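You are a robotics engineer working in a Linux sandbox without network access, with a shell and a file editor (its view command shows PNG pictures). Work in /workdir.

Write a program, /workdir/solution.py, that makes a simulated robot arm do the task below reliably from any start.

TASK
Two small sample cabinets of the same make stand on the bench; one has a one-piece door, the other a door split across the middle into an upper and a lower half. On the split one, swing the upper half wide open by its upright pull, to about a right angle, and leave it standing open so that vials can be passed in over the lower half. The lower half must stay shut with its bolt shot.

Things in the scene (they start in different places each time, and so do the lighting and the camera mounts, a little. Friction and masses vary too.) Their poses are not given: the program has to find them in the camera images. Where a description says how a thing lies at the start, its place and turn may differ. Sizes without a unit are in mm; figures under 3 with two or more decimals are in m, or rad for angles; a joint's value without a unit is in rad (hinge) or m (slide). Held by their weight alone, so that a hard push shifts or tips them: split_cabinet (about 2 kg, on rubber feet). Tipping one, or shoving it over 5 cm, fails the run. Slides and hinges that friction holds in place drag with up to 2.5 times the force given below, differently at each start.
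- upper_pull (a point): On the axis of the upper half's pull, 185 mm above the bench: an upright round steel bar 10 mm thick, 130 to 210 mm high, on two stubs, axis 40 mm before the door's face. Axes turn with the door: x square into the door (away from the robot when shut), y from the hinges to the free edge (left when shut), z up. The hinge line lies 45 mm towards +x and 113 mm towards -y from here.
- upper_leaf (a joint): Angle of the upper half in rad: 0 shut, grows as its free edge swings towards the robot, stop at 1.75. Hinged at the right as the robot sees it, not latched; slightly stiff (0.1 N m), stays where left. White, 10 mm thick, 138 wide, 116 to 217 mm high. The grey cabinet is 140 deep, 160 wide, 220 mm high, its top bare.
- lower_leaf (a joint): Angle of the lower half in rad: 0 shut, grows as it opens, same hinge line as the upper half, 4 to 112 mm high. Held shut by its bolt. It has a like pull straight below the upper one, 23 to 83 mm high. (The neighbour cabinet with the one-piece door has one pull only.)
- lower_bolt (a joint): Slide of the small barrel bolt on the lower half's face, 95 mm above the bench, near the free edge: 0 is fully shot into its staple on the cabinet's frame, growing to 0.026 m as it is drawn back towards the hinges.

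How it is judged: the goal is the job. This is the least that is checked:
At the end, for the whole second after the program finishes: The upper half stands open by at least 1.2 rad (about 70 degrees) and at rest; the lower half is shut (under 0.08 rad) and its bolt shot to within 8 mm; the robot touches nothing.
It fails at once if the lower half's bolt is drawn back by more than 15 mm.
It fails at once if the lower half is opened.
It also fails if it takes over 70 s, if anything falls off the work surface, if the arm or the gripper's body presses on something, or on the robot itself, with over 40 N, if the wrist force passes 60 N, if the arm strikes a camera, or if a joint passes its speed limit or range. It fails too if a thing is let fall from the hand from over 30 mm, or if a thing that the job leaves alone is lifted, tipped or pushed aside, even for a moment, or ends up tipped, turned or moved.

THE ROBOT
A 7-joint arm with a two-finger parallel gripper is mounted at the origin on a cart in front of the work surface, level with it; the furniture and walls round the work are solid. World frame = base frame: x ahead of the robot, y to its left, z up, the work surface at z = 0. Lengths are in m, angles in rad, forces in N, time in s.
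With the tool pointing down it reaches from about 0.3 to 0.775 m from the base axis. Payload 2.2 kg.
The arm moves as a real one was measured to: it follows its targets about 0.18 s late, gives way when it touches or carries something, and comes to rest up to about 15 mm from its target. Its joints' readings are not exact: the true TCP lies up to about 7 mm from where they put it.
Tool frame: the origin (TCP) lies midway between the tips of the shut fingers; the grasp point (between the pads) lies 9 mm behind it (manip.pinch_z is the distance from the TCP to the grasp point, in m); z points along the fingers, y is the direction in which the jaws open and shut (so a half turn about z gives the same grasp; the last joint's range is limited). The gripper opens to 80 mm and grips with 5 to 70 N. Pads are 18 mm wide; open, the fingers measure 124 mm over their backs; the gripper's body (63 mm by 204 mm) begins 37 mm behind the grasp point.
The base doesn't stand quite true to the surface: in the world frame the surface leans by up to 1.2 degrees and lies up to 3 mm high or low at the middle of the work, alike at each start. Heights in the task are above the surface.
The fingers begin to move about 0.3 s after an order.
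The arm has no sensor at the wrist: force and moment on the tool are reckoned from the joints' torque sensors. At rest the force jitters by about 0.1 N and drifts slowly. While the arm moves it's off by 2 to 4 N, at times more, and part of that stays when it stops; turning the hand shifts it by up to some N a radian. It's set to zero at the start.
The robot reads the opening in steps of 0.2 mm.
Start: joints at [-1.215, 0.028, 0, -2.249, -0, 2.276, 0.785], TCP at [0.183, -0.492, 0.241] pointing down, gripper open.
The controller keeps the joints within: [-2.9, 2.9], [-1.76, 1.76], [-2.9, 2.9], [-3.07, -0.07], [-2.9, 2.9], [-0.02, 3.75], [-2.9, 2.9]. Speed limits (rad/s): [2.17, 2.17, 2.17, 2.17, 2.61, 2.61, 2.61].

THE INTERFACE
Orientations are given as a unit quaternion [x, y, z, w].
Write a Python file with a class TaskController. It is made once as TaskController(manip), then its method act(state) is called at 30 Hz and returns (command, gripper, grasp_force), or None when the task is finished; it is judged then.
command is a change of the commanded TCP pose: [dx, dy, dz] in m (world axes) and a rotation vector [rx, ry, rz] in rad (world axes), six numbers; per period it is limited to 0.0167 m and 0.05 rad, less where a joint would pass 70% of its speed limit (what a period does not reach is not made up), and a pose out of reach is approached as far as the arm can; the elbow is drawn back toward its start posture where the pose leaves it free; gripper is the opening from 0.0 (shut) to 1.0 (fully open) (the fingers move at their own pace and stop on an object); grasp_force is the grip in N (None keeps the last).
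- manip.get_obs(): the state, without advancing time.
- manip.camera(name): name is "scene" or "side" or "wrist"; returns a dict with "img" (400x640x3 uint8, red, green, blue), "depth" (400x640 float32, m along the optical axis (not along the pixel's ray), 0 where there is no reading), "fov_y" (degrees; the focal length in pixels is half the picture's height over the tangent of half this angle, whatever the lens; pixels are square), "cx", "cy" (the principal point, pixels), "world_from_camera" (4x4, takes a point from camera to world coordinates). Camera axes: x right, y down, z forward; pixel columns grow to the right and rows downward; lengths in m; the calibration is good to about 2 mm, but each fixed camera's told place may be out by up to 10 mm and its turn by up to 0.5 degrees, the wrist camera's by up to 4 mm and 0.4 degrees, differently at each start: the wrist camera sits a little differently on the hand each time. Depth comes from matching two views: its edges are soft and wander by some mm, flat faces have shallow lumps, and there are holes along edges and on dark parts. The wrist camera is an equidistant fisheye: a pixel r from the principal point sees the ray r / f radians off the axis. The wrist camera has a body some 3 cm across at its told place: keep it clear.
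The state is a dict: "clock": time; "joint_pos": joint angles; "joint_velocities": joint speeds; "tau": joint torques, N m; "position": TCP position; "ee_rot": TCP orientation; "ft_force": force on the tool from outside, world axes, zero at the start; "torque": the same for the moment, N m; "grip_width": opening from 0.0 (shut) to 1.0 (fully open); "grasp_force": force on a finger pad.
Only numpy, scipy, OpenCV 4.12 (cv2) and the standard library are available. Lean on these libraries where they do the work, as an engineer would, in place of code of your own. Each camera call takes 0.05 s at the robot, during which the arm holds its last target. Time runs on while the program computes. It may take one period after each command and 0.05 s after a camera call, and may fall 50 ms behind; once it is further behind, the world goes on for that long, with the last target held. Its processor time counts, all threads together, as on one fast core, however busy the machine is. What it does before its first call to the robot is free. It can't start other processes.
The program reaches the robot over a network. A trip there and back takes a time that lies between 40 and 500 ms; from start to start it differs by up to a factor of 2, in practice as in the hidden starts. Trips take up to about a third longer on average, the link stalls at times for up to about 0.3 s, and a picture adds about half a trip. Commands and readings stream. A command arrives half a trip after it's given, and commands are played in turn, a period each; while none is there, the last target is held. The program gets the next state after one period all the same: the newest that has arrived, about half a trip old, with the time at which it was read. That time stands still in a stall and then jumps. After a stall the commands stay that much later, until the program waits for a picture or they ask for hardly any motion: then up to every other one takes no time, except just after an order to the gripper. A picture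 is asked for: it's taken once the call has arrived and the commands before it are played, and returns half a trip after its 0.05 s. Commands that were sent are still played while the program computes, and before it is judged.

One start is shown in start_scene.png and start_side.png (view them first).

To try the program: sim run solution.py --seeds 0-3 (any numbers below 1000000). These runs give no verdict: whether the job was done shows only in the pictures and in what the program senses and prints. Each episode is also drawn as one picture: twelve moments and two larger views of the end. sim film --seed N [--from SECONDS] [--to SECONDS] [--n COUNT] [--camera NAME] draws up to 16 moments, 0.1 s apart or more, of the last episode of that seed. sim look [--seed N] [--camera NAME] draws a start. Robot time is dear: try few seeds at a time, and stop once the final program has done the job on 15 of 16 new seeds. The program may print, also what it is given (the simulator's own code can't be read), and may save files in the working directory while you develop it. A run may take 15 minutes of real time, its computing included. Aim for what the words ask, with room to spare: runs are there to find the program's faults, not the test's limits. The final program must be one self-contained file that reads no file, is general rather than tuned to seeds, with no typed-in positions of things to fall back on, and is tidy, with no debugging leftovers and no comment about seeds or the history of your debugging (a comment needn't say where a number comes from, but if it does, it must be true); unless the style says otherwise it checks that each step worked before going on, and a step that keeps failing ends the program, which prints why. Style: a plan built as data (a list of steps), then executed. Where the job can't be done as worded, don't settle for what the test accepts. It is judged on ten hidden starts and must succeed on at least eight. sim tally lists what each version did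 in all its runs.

View /workdir/start_scene.png

View /workdir/start_side.png

```bash
cd /workdir; ls -la; sim --help; sim run --help; sim look --help; nproc; python -V
```

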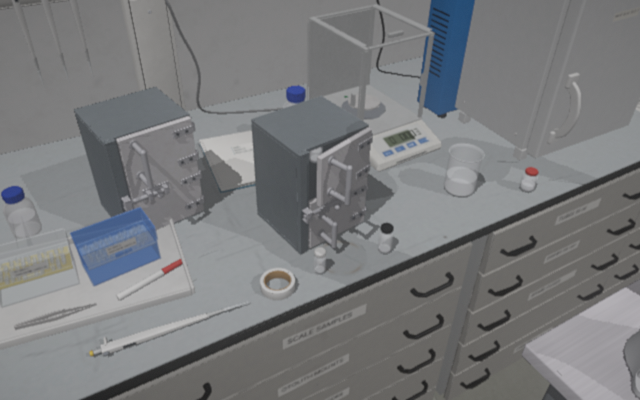

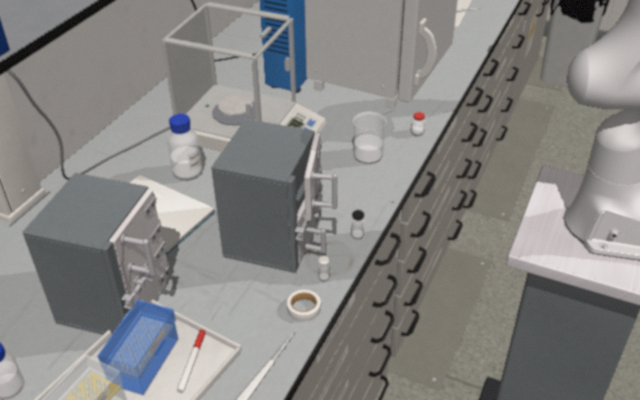

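```text
total 656
drwxr-xr-x  3 agent agent   4096 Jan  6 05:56 .
drwxr-xr-x 23 root  root    4096 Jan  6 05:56 ..
drwxr-xr-x  2 agent agent   4096 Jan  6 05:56 pics
-rw-r--r--  1 agent agent 291777 Jan  1  1970 start_scene.png
-rw-r--r--  1 agent agent 364085 Jan  1  1970 start_side.png
usage: sim [-h] {run,look,film,tally} ...

positional arguments:
  {run,look,film,tally}

options:
  -h, --help            show this help message and exit
usage: sim run [-h] [--seeds SEEDS] [--film] program

positional arguments:
  program

options:
  -h, --help     show this help message and exit
  --seeds SEEDS
  --film
usage: sim look [-h] [--seed SEED] [--camera CAMERA]

options:
  -h, --help       show this help message and exit
  --seed SEED
  --camera CAMERA
4
Python 3.13.15
```

```bash
cd /workdir; for s in 1 2 3 4; do sim look --seed $s; done; sim look --seed 1 --camera wrist; ls pics
```

```text
picture: /workdir/pics/look_1.png
picture: /workdir/pics/look_2.png
picture: /workdir/pics/look_3.png
picture: /workdir/pics/look_4.png
picture: /workdir/pics/look_5.png
look_1.png
look_2.png
look_3.png
look_4.png
look_5.png
```

```bash
cd /workdir; python -c "
import cv2,numpy as np
I=[cv2.imread(f'pics/look_{i}.png') for i in range(1,6)]
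print([i.shape for i in I])
cv2.imwrite('m.png',np.vstack([np.hstack(I[:2]),np.hstack(I[2:4])]))"
```

View /workdir/m.png

View /workdir/pics/look_5.png

```text
[(400, 640, 3), (400, 640, 3), (400, 640, 3), (400, 640, 3), (400, 640, 3)]
```

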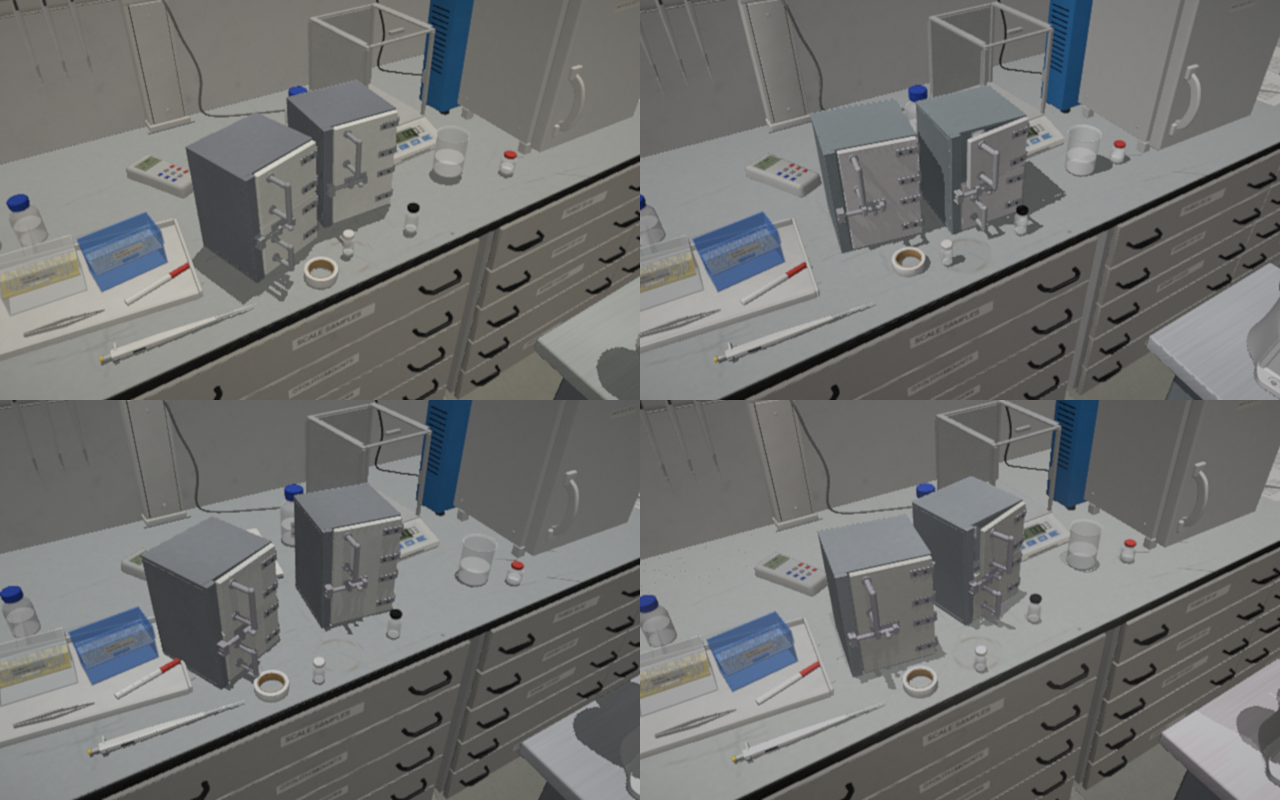

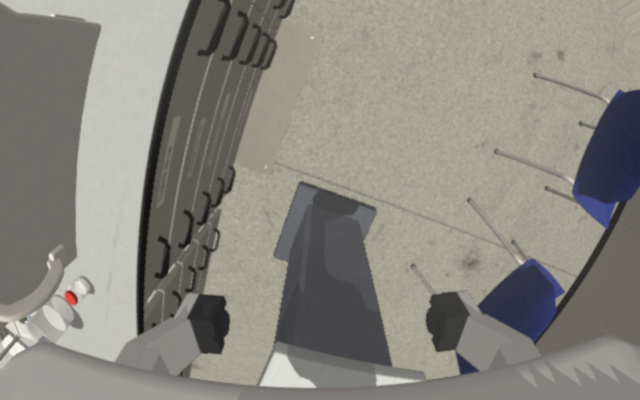

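```bash
cd /workdir; mkdir -p data; cat > cap.py <<'E'
import numpy as np,pickle,time,os,glob
class TaskController:
    def __init__(s,m): s.m=m
    def act(s,st):
        d={n:s.m.camera(n) for n in('scene','side','wrist')}
        d['st']=st
        print(st, s.m.pinch_z,[a for a in dir(s.m) if a[0]!='_'])
        for n in('scene','side','wrist'): print({k:v for k,v in d[n].items() if k not in('img','depth')})
        pickle.dump(d,open(f'/workdir/data/c{time.time_ns()}.pk','wb'))
        return None
E
sim run cap.py --seeds 0-7 > cap.log; head -70 cap.log; ls data
```

```text
seed 0: ran (2.89 s)
  peaks (forces smoothed over 0.04 s; joint_speed as a share of its limit): {'wrist_N': 0.09, 'joint_speed': 0.0}
  printed:
    {'clock': 0.0, 'joint_pos': array([-1.21509509e+00,  2.64636036e-02,  1.26871277e-04, -2.24802615e+00,
           -4.53632373e-08,  2.27614771e+00,  7.85409316e-01]), 'joint_velocities': array([-1.89171967e-03, -8.47922367e-04, -1.90353899e-03,  2.08289132e-05,
            8.54348733e-04,  2.70201895e-03,  1.27119522e-04]), 'tau': array([ -0.15172619, -28.70451213,  -0.0912008 ,  20.76825323,
             0.47960103,   2.22500533,   0.22076446]), 'position': array([ 0.18301831, -0.49245076,  0.24209266]), 'ee_rot': array([ 8.21082895e-01, -5.70808368e-01,  6.81614425e-04,  4.71815659e-04]), 'ft_force': array([0., 0., 0.]), 'torque': array([-0.00156379, -0.00101152, -0.00235219]), 'grasp_force': 0.0, 'grip_width': 1.0002484472049689} 0.0088 ['MotionError', 'camera', 'get_obs', 'pinch_z']
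    {'fov_y': 40.8461243924978, 'cx': 324.356530376136, 'cy': 197.15907971806294, 'world_from_camera': array([[-0.55932474, -0.49240647,  0.66685208, -0.15590355],
           [-0.82833111,  0.3630444 , -0.42669233,  0.69552167],
           [-0.03199085, -0.7910339 , -0.61093531,  0.68359283],
           [ 0.        ,  0.        ,  0.        ,  1.        ]])}
    {'fov_y': 30.558429426980883, 'cx': 315.1470851492331, 'cy': 203.90884657664446, 'world_from_camera': array([[-0.90465182, -0.26481297,  0.33388498,  0.02334353],
           [-0.42591696,  0.58783592, -0.68778171,  1.22577238],
           [-0.01413606, -0.76441025, -0.64457517,  0.97838873],
           [ 0.        ,  0.        ,  0.        ,  1.        ]])}
    {'fov_y': 65.70646984690485, 'cx': 318.4473201872293, 'cy': 201.37454363643698, 'world_from_camera': array([[-9.37126624e-01, -3.25465891e-01, -1.25958901e-01,
             2.16219352e-01],
           [-3.48989318e-01,  8.74355270e-01,  3.37208121e-01,
            -5.62951448e-01],
           [ 3.83086948e-04,  3.59965019e-01, -9.32965722e-01,
             3.34214656e-01],
           [ 0.00000000e+00,  0.00000000e+00,  0.00000000e+00,
             1.00000000e+00]])}
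seed 1: ran (3.24 s)
  peaks (forces smoothed over 0.04 s; joint_speed as a share of its limit): {'wrist_N': 0.09, 'joint_speed': 0.0}
  printed:
    {'clock': 0.0, 'joint_pos': array([-1.21508915e+00,  2.64690414e-02,  1.18596467e-04, -2.24803205e+00,
            1.63078108e-06,  2.27616340e+00,  7.85397588e-01]), 'joint_velocities': array([-0.00161918, -0.00015576,  0.00165233,  0.00163319,  0.0010883 ,
            0.0012873 ,  0.00066108]), 'tau': array([ -0.14874538, -28.68233209,  -0.08053804,  20.79465609,
             0.49935873,   2.23352402,   0.22041718]), 'position': array([ 0.1830175 , -0.49245165,  0.24208862]), 'ee_rot': array([ 8.21085263e-01, -5.70804958e-01,  6.83699344e-04,  4.72627424e-04]), 'ft_force': array([0., 0., 0.]), 'torque': array([ 0.00232116, -0.00531071,  0.00157123]), 'grasp_force': 0.0, 'grip_width': 1.0002484472049689} 0.0088 ['MotionError', 'camera', 'get_obs', 'pinch_z']
    {'fov_y': 40.8461243924978, 'cx': 324.356530376136, 'cy': 197.15907971806294, 'world_from_camera': array([[-0.51778957, -0.51239155,  0.6850904 , -0.13800088],
           [-0.85537887,  0.32398783, -0.40417678,  0.71508424],
           [-0.01486419, -0.79529038, -0.60604643,  0.68262096],
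           [ 0.        ,  0.        ,  0.        ,  1.        ]])}
    {'fov_y': 30.558429426980883, 'cx': 315.1470851492331, 'cy': 203.90884657664446, 'world_from_camera': array([[-0.91315231, -0.26119464,  0.31293804,  0.04101293],
           [-0.40752664,  0.60129964, -0.68728509,  1.23014045],
           [-0.00865435, -0.75512655, -0.65552193,  1.00212944],
           [ 0.        ,  0.        ,  0.        ,  1.        ]])}
    {'fov_y': 65.70646984690485, 'cx': 318.4473201872293, 'cy': 201.37454363643698, 'world_from_camera': array([[-9.37126638e-01, -3.25465869e-01, -1.25958850e-01,
             2.16220759e-01],
           [-3.48989280e-01,  8.74355282e-01,  3.37208132e-01,
            -5.62951129e-01],
           [ 3.83047856e-04,  3.59965011e-01, -9.32965725e-01,
             3.34214955e-01],
           [ 0.00000000e+00,  0.00000000e+00,  0.00000000e+00,
             1.00000000e+00]])}
seed 2: ran (3.14 s, 0.08 s of it while the program computed)
  peaks (forces smoothed over 0.04 s; joint_speed as a share of its limit): {'wrist_N': 0.09, 'joint_speed': 0.0}
  printed:
    {'clock': 0.0, 'joint_pos': array([-1.21508117e+00,  2.64692445e-02,  1.22412662e-04, -2.24802670e+00,
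           -4.82473797e-06,  2.27616816e+00,  7.85401542e-01]), 'joint_velocities': array([ 1.13389602e-03,  5.87870530e-04,  7.56947774e-04, -1.33792898e-03,
            8.58224424e-04,  3.36311510e-04,  8.49582920e-05]), 'tau': array([ -0.15212633, -28.70269085,  -0.11368788,  20.7680113 ,
             0.48567749,   2.22651066,   0.19677323]), 'position': array([ 0.18302377, -0.49245273,  0.24209126]), 'ee_rot': array([ 8.21088693e-01, -5.70800017e-01,  6.86396675e-04,  4.77428161e-04]), 'ft_force': array([0., 0., 0.]), 'torque': array([ 0.00058458,  0.00304978, -0.00166102]), 'grasp_force': 0.0, 'grip_width': 1.0002484472049689} 0.0088 ['MotionError', 'camera', 'get_obs', 'pinch_z']
    {'fov_y': 40.8461243924978, 'cx': 324.356530376136, 'cy': 197.15907971806294, 'world_from_camera': array([[-0.52984706, -0.51546927,  0.67346383, -0.16185508],
           [-0.84803192,  0.33156333, -0.41340975,  0.698404  ],
           [-0.01019589, -0.79016277, -0.61281224,  0.6882384 ],
           [ 0.        ,  0.        ,  0.        ,  1.        ]])}
    {'fov_y': 30.558429426980883, 'cx': 315.1470851492331, 'cy': 203.90884657664446, 'world_from_camera': array([[-0.90191213, -0.26333276,  0.34235999,  0.04720296],
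           [-0.43099139,  0.60063284, -0.67341415,  1.2275889 ],
           [-0.02830065, -0.7549146 , -0.65521219,  0.99790787],
           [ 0.        ,  0.        ,  0.        ,  1.        ]])}
    {'fov_y': 65.70646984690485, 'cx': 318.4473201872293, 'cy': 201.37454363643698, 'world_from_camera': array([[-9.37126601e-01, -3.25465936e-01, -1.25958954e-01,
             2.16216798e-01],
           [-3.48989379e-01,  8.74355180e-01,  3.37208293e-01,
            -5.62951229e-01],
           [ 3.83051026e-04,  3.59965199e-01, -9.32965653e-01,
             3.34218094e-01],
           [ 0.00000000e+00,  0.00000000e+00,  0.00000000e+00,
             1.00000000e+00]])}
seed 3: ran (2.64 s, 0.07 s of it while the program computed)
c1799215142888629575.pk
c1799215143003528694.pk
c1799215143614370764.pk
c1799215145222819078.pk
c1799215155906034955.pk
c1799215160083806868.pk
c1799215160242225116.pk
c1799215163863598935.pk
```

```bash
cd /workdir; cat > v.py <<'E'
import numpy as np,cv2,pickle,glob
def cloud(c,fish=False):
    d=c['depth'];h,w=d.shape;f=h/2/np.tan(np.radians(c['fov_y'])/2)
    v,u=np.mgrid[:h,:w];x=(u-c['cx'])/f;y=(v-c['cy'])/f
    if fish:
        r=np.hypot(x,y)+1e-9;k=np.tan(np.minimum(r,1.5))/r;x=x*k;y=y*k
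    P=np.stack([x*d,y*d,d],-1);T=c['world_from_camera'];m=d>0
    return P[m]@T[:3,:3].T+T[:3,3],c['img'][m]
if __name__=='__main__':
  out=[]
  for f in sorted(glob.glob('data/c*.pk')):
    d=pickle.load(open(f,'rb'))
    im=np.zeros((500,500,3),np.uint8)
    P=np.vstack([cloud(d[n])[0] for n in('scene','side')])
    P=P[(P[:,2]>-.02)&(P[:,2]<.4)];P=P[np.argsort(P[:,2])]
    r=((1.0-P[:,0])/.0016).astype(int);c=((.45-P[:,1])/.0016).astype(int)
    m=(r>=0)&(r<500)&(c>=0)&(c<500)
    col=cv2.applyColorMap(np.clip(P[m,2]/.3*255,0,255).astype(np.uint8),cv2.COLORMAP_TURBO)[:,0]
    im[r[m],c[m]]=col;out.append(im)
  cv2.imwrite('m.png',np.vstack([np.hstack(out[:4]),np.hstack(out[4:8])]))
  d=pickle.load(open(sorted(glob.glob('data/c*.pk'))[0],'rb'))
  cv2.imwrite('m2.png',np.hstack([cv2.applyColorMap(np.clip((d[n]['depth']-a)/.8*255,0,255).astype(np.uint8),cv2.COLORMAP_TURBO) for n,a in(('scene',.7),('side',1.1))]))
E
python v.py; python -c "import matplotlib"
```

View /workdir/m.png

View /workdir/m2.png

```text
Traceback (most recent call last):
  File "<string>", line 1, in <module>
    import matplotlib
ModuleNotFoundError: No module named 'matplotlib'
```

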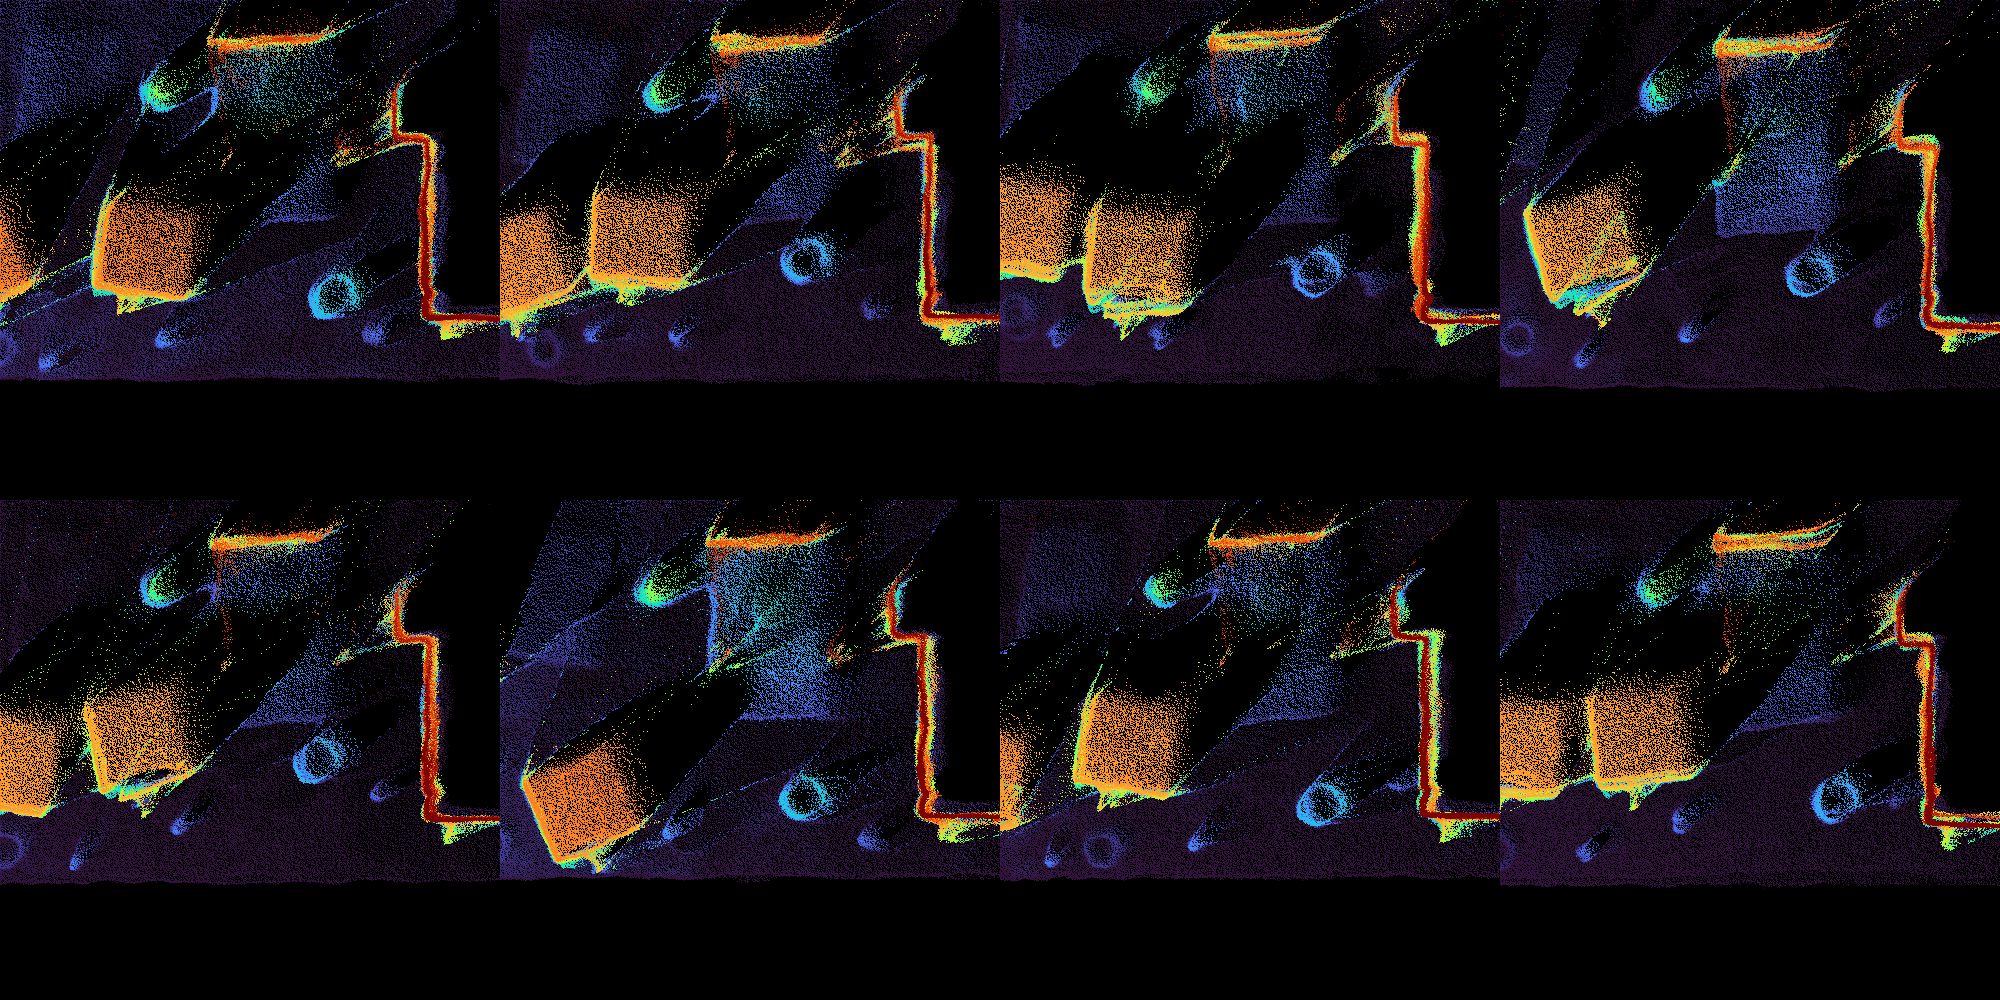

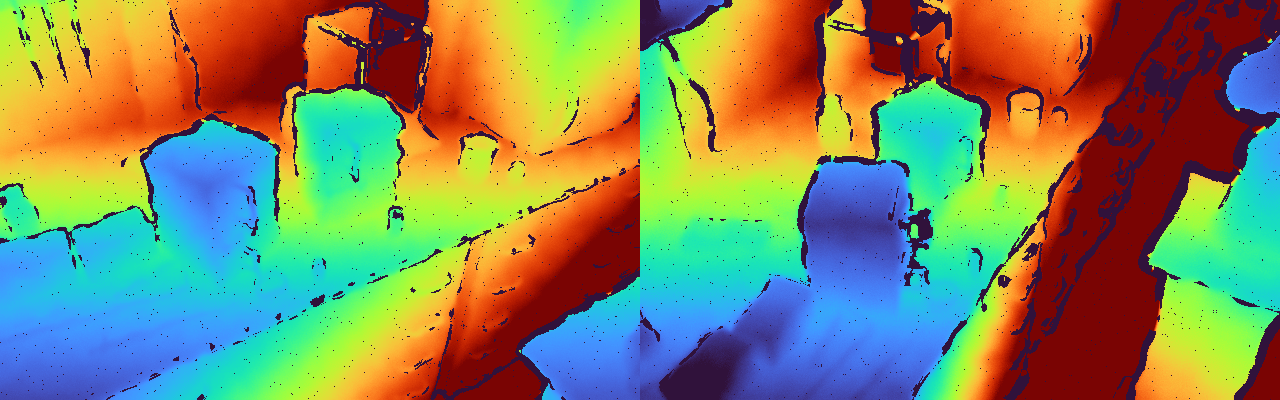

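```bash
cd /workdir; sed -i 's/r=((1.0-P\[:,0\])\/.0016)/r=((.95-P[:,0])\/.0014)/; s/(.45-P\[:,1\])\/.0016/(.75-P[:,1])\/.0014/' v.py; python v.py; python -c "
import pickle,glob,cv2,numpy as np
o=[]
for f in sorted(glob.glob('data/c*.pk')):
    d=pickle.load(open(f,'rb'));o.append(cv2.resize(d['scene']['img'][60:310,60:440,::-1],None,fx=1.3,fy=1.3,interpolation=cv2.INTER_CUBIC))
cv2.imwrite('m2.png',np.vstack([np.hstack(o[:4]),np.hstack(o[4:])]))"
```

View /workdir/m.png

View /workdir/m2.png

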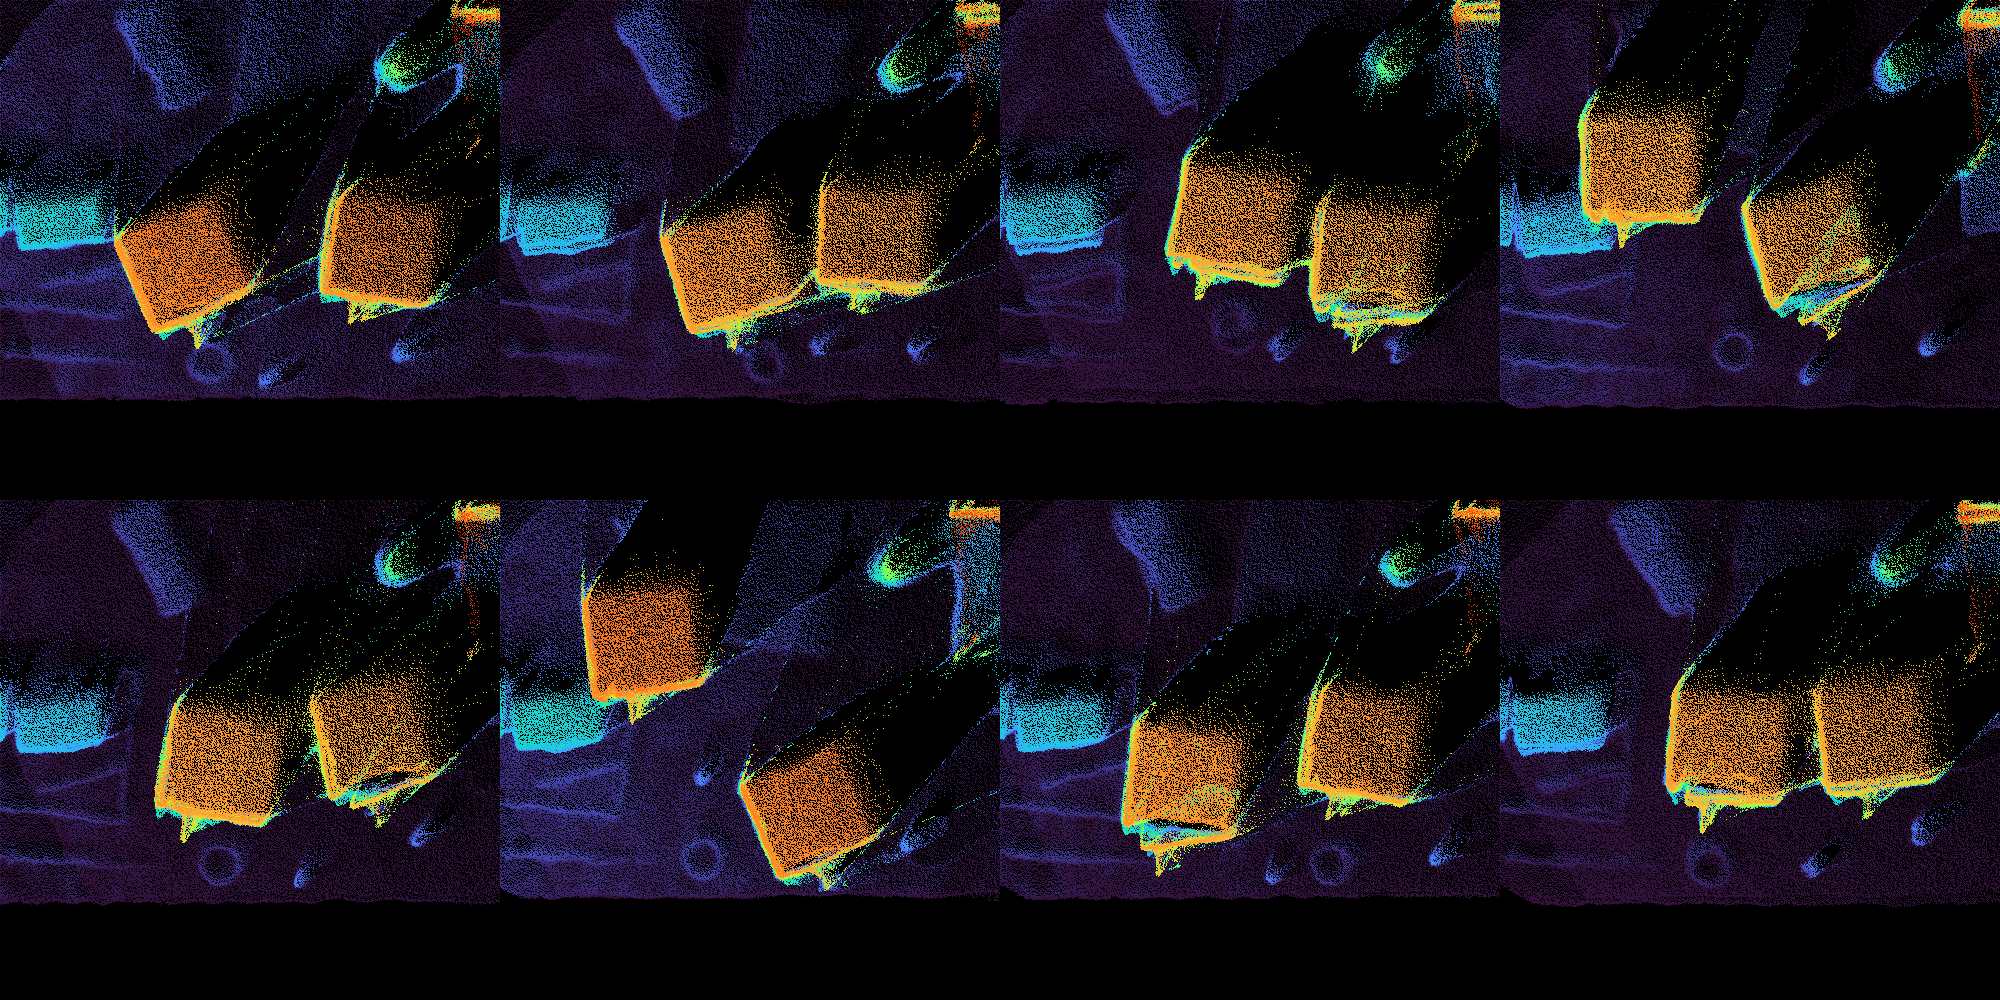

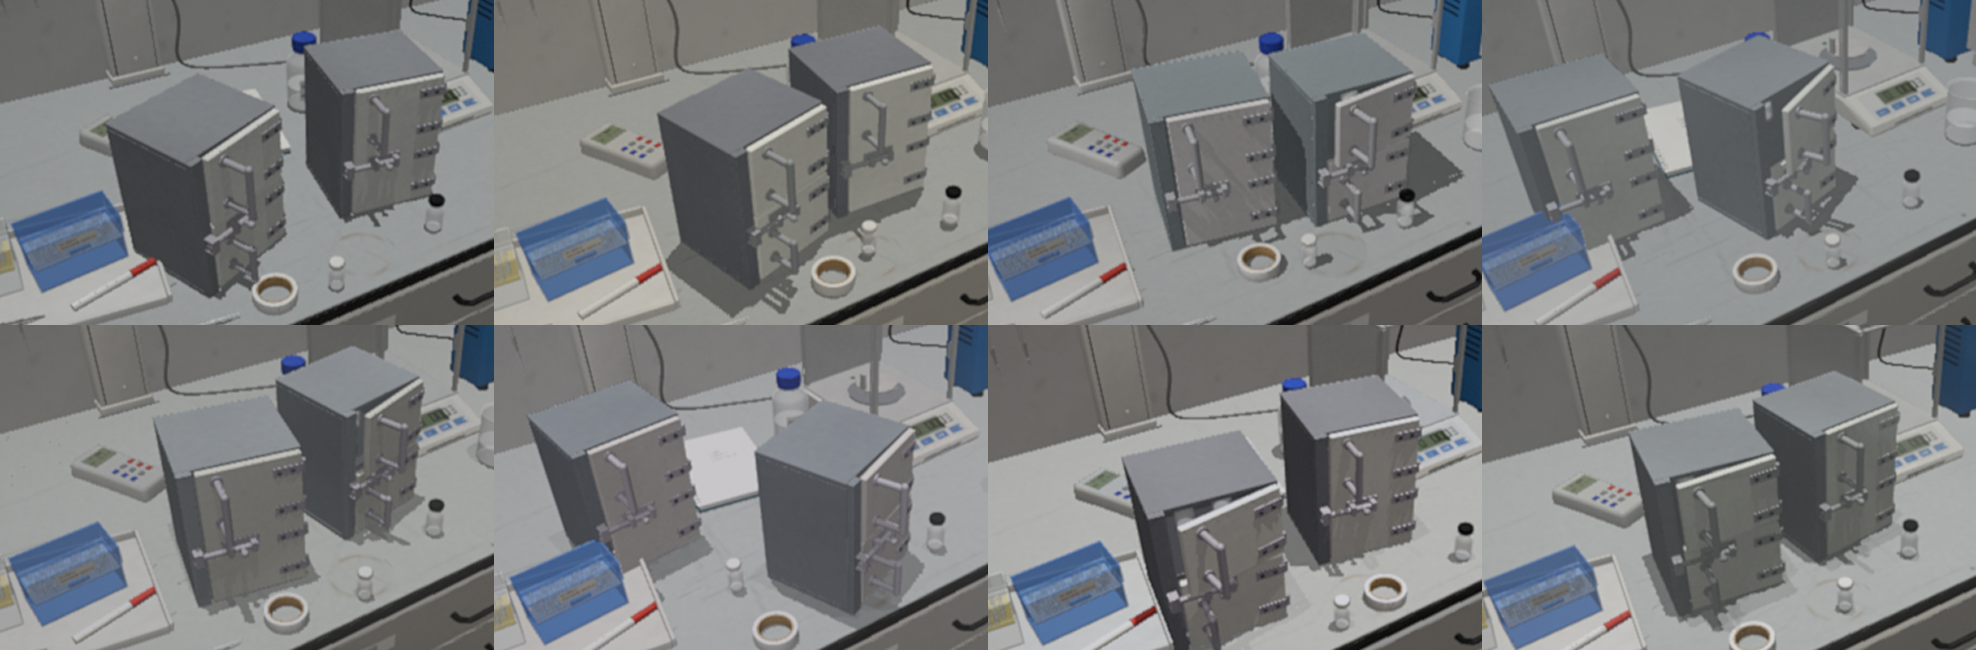

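```bash
cd /workdir; cat > per.py <<'E'
import cv2
import numpy as np
from scipy.optimize import least_squares
from scipy.spatial.transform import Rotation

BOX_DEPTH, BOX_WIDTH, BOX_HEIGHT = 0.150, 0.160, 0.220   # depth includes the door


def rot_z(angle):
    return Rotation.from_euler("z", angle).as_matrix()


def point_image(shot, fisheye):
    """World point of every pixel (NaN where there is no depth)."""
    depth = np.where(shot["depth"] > 0, shot["depth"], np.nan)
    rows, cols = np.indices(depth.shape, dtype=np.float32)
    focal = depth.shape[0] / 2 / np.tan(np.radians(shot["fov_y"]) / 2)
    x, y = (cols - shot["cx"]) / focal, (rows - shot["cy"]) / focal
    if fisheye:
        off_axis = np.hypot(x, y) + 1e-9
        stretch = np.tan(off_axis) / off_axis
        x, y = x * stretch, y * stretch
    pose = shot["world_from_camera"]
    return np.dstack([x * depth, y * depth, depth]) @ pose[:3, :3].T + pose[:3, 3]


def surface_points(shot, fisheye=False, span=2):
    """Points and unit normals, without the smears that trail behind edges."""
    pts = point_image(shot, fisheye)
    s, mid = span, slice(span, -span)
    normals = np.cross(pts[2 * s:, mid] - pts[:-2 * s, mid], pts[mid, 2 * s:] - pts[mid, :-2 * s])
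    pts, normals = pts[mid, mid].reshape(-1, 3), normals.reshape(-1, 3)
    normals /= np.linalg.norm(normals, axis=1, keepdims=True) + 1e-12
    back = shot["world_from_camera"][:3, 3] - pts
    keep = np.einsum("ij,ij->i", normals, back) > 0.25 * np.linalg.norm(back, axis=1)
    return pts[keep], normals[keep]


def find_cabinets(shots):
    """(x, y, yaw) of the middle of each cabinet's front, from the fixed cameras."""
    pts, normals = map(np.vstack, zip(*[surface_points(s) for s in shots]))
    cell, size = 0.005, 400
    near = (np.abs(pts[:, :2]) < cell * size / 2).all(axis=1)
    pts, normals = pts[near], normals[near]
    top = pts[(np.abs(pts[:, 2] - BOX_HEIGHT) < 0.025) & (normals[:, 2] > 0.85)]
    grid = np.zeros((size, size), np.float32)
    grid[tuple((top[:, :2] / cell + size / 2).astype(int).T)] = 1
    grid = cv2.morphologyEx(grid, cv2.MORPH_CLOSE, np.ones((2, 2)))
    fronts = []
    for _ in range(2):
        cover = cv2.blur(grid, (27, 27))
        peak = np.unravel_index(cover.argmax(), cover.shape)
        if cover[peak] < 0.4:
            break
        centre = (np.array(peak) + 0.5 - size / 2) * cell
        centre, yaw = fit_box(pts, normals, centre)
        corners = cv2.boxPoints((tuple(centre[::-1] / cell + size / 2), (36, 34), np.degrees(-yaw)))
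        cv2.fillConvexPoly(grid, corners.astype(np.int32), 0)
        fronts.append(np.r_[centre - rot_z(yaw)[:2, 0] * BOX_DEPTH / 2, yaw])
    return fronts


def fit_box(pts, normals, centre):
    """Centre and yaw of a cabinet-sized box whose walls fit the upright surfaces round `centre`."""
    wall = ((np.linalg.norm(pts[:, :2] - centre, axis=1) < 0.125) & (np.abs(normals[:, 2]) < 0.4)
            & (pts[:, 2] > 0.06) & (pts[:, 2] < BOX_HEIGHT - 0.01))
    xy, facing = pts[wall, :2], normals[wall, :2]
    outward = np.einsum("ij,ij->i", xy - centre, facing) > 0.04
    xy, facing = xy[outward][::3], facing[outward][::3]
    yaw = np.angle(np.exp(4j * np.arctan2(facing[:, 1], facing[:, 0])).sum()) / 4

    def misfit(p):
        local = np.abs((xy - p[:2]) @ rot_z(p[2])[:2, :2]) - [BOX_DEPTH / 2, BOX_WIDTH / 2]
        return np.r_[local.max(axis=1), 0.3 * (p[:2] - centre)]

    fit = least_squares(misfit, np.r_[centre, yaw], loss="cauchy", f_scale=0.004).x
    return fit[:2], fit[2]
E
cat > t1.py <<'E'
from per import *
import pickle,glob,time
from v import cloud
out=[]
for f in sorted(glob.glob('data/c*.pk')):
    d=pickle.load(open(f,'rb'));t=time.process_time()
    F=find_cabinets([d['scene'],d['side']]);print(np.round(F,3).tolist(),time.process_time()-t)
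    im=np.zeros((500,500,3),np.uint8)
    P=np.vstack([surface_points(d[n])[0] for n in('scene','side')])
    P=P[(P[:,2]>-.02)&(P[:,2]<.4)];P=P[np.argsort(P[:,2])]
    r=((.95-P[:,0])/.0014).astype(int);c=((.75-P[:,1])/.0014).astype(int)
    m=(r>=0)&(r<500)&(c>=0)&(c<500)
    im[r[m],c[m]]=cv2.applyColorMap(np.clip(P[m,2]/.3*255,0,255).astype(np.uint8),cv2.COLORMAP_TURBO)[:,0]
    for q in F:
        C=np.array([[0,-.08],[0,.08],[.15,.08],[.15,-.08]])@rot_z(q[2])[:2,:2].T+q[:2]
        cv2.polylines(im,[np.c_[(.75-C[:,1])/.0014,(.95-C[:,0])/.0014].astype(np.int32)],True,(255,255,255))
    out.append(im)
cv2.imwrite('m.png',np.vstack([np.hstack(out[:4]),np.hstack(out[4:8])]))
E
python t1.py
cat > kin.py <<'E'
import numpy as np
from scipy.spatial.transform import Rotation as Ro
DH=[(0,.333,0),(0,0,-np.pi/2),(0,.316,np.pi/2),(.0825,0,np.pi/2),(-.0825,.384,-np.pi/2),(0,0,np.pi/2),(.088,0,np.pi/2)]
q0=np.array([-1.215,0.0265,0,-2.248,0,2.276,.785])
def fk(q):
    T=np.eye(4);Z=[];O=[]
    for (a,d,al),t in zip(DH,q):
        c,s,ca,sa=np.cos(t),np.sin(t),np.cos(al),np.sin(al)
        T=T@np.array([[c,-s,0,a],[s*ca,c*ca,-sa,-d*sa],[s*sa,c*sa,ca,d*ca],[0,0,0,1]]);Z.append(T[:3,2]);O.append(T[:3,3])
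    E=np.eye(4);E[:3,:3]=Ro.from_euler('z',-np.pi/4).as_matrix();E[2,3]=.107+.1122
    T=T@E
    return T,np.array([np.r_[np.cross(z,T[:3,3]-o),z] for z,o in zip(Z,O)]).T
if __name__=='__main__':
    print(fk(q0)[0])
    import pickle,glob
    d=pickle.load(open(sorted(glob.glob('data/c*.pk'))[0],'rb'));s=d['st']
    T=np.eye(4);T[:3,:3]=Ro.from_quat(s['ee_rot']).as_matrix();T[:3,3]=s['position']
    print(np.linalg.inv(T)@d['wrist']['world_from_camera'])
E
python kin.py
```

View /workdir/m.png

```text
[[0.53, 0.219, -0.151], [0.518, 0.459, 0.411]] 1.16336009
[[0.551, 0.225, -0.047], [0.512, 0.406, 0.307]] 0.510987375
[[0.568, 0.439, -0.205], [0.507, 0.232, -0.086]] 0.3430953680000002
[[0.644, 0.553, 0.002], [0.532, 0.288, 0.291]] 0.222037845
[[0.508, 0.45, -0.174], [0.54, 0.204, 0.221]] 0.20356186800000042
[[0.684, 0.535, 0.134], [0.45, 0.284, 0.401]] 1.161963878
[[0.537, 0.25, -0.187], [0.477, 0.491, -0.052]] 0.20024612299999944
[[0.548, 0.211, 0.129], [0.529, 0.435, -0.055]] 0.22448250199999986
[[ 3.48709735e-01 -9.37230627e-01  5.22505196e-04  1.82993658e-01]
 [-9.37229572e-01 -3.48710126e-01 -1.40605357e-03 -4.92433161e-01]
 [ 1.49999932e-03  5.97244857e-07 -9.99998875e-01  2.42071850e-01]
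 [ 0.00000000e+00  0.00000000e+00  0.00000000e+00  1.00000000e+00]]
[[ 6.79694977e-04 -9.32365025e-01 -3.61517633e-01  7.78016745e-02]
 [ 9.99999692e-01  4.91901272e-04  6.11486707e-04 -6.56234045e-03]
 [-3.92297835e-04 -3.61517937e-01  9.32365072e-01 -9.19941671e-02]
 [ 0.00000000e+00  0.00000000e+00  0.00000000e+00  1.00000000e+00]]
```

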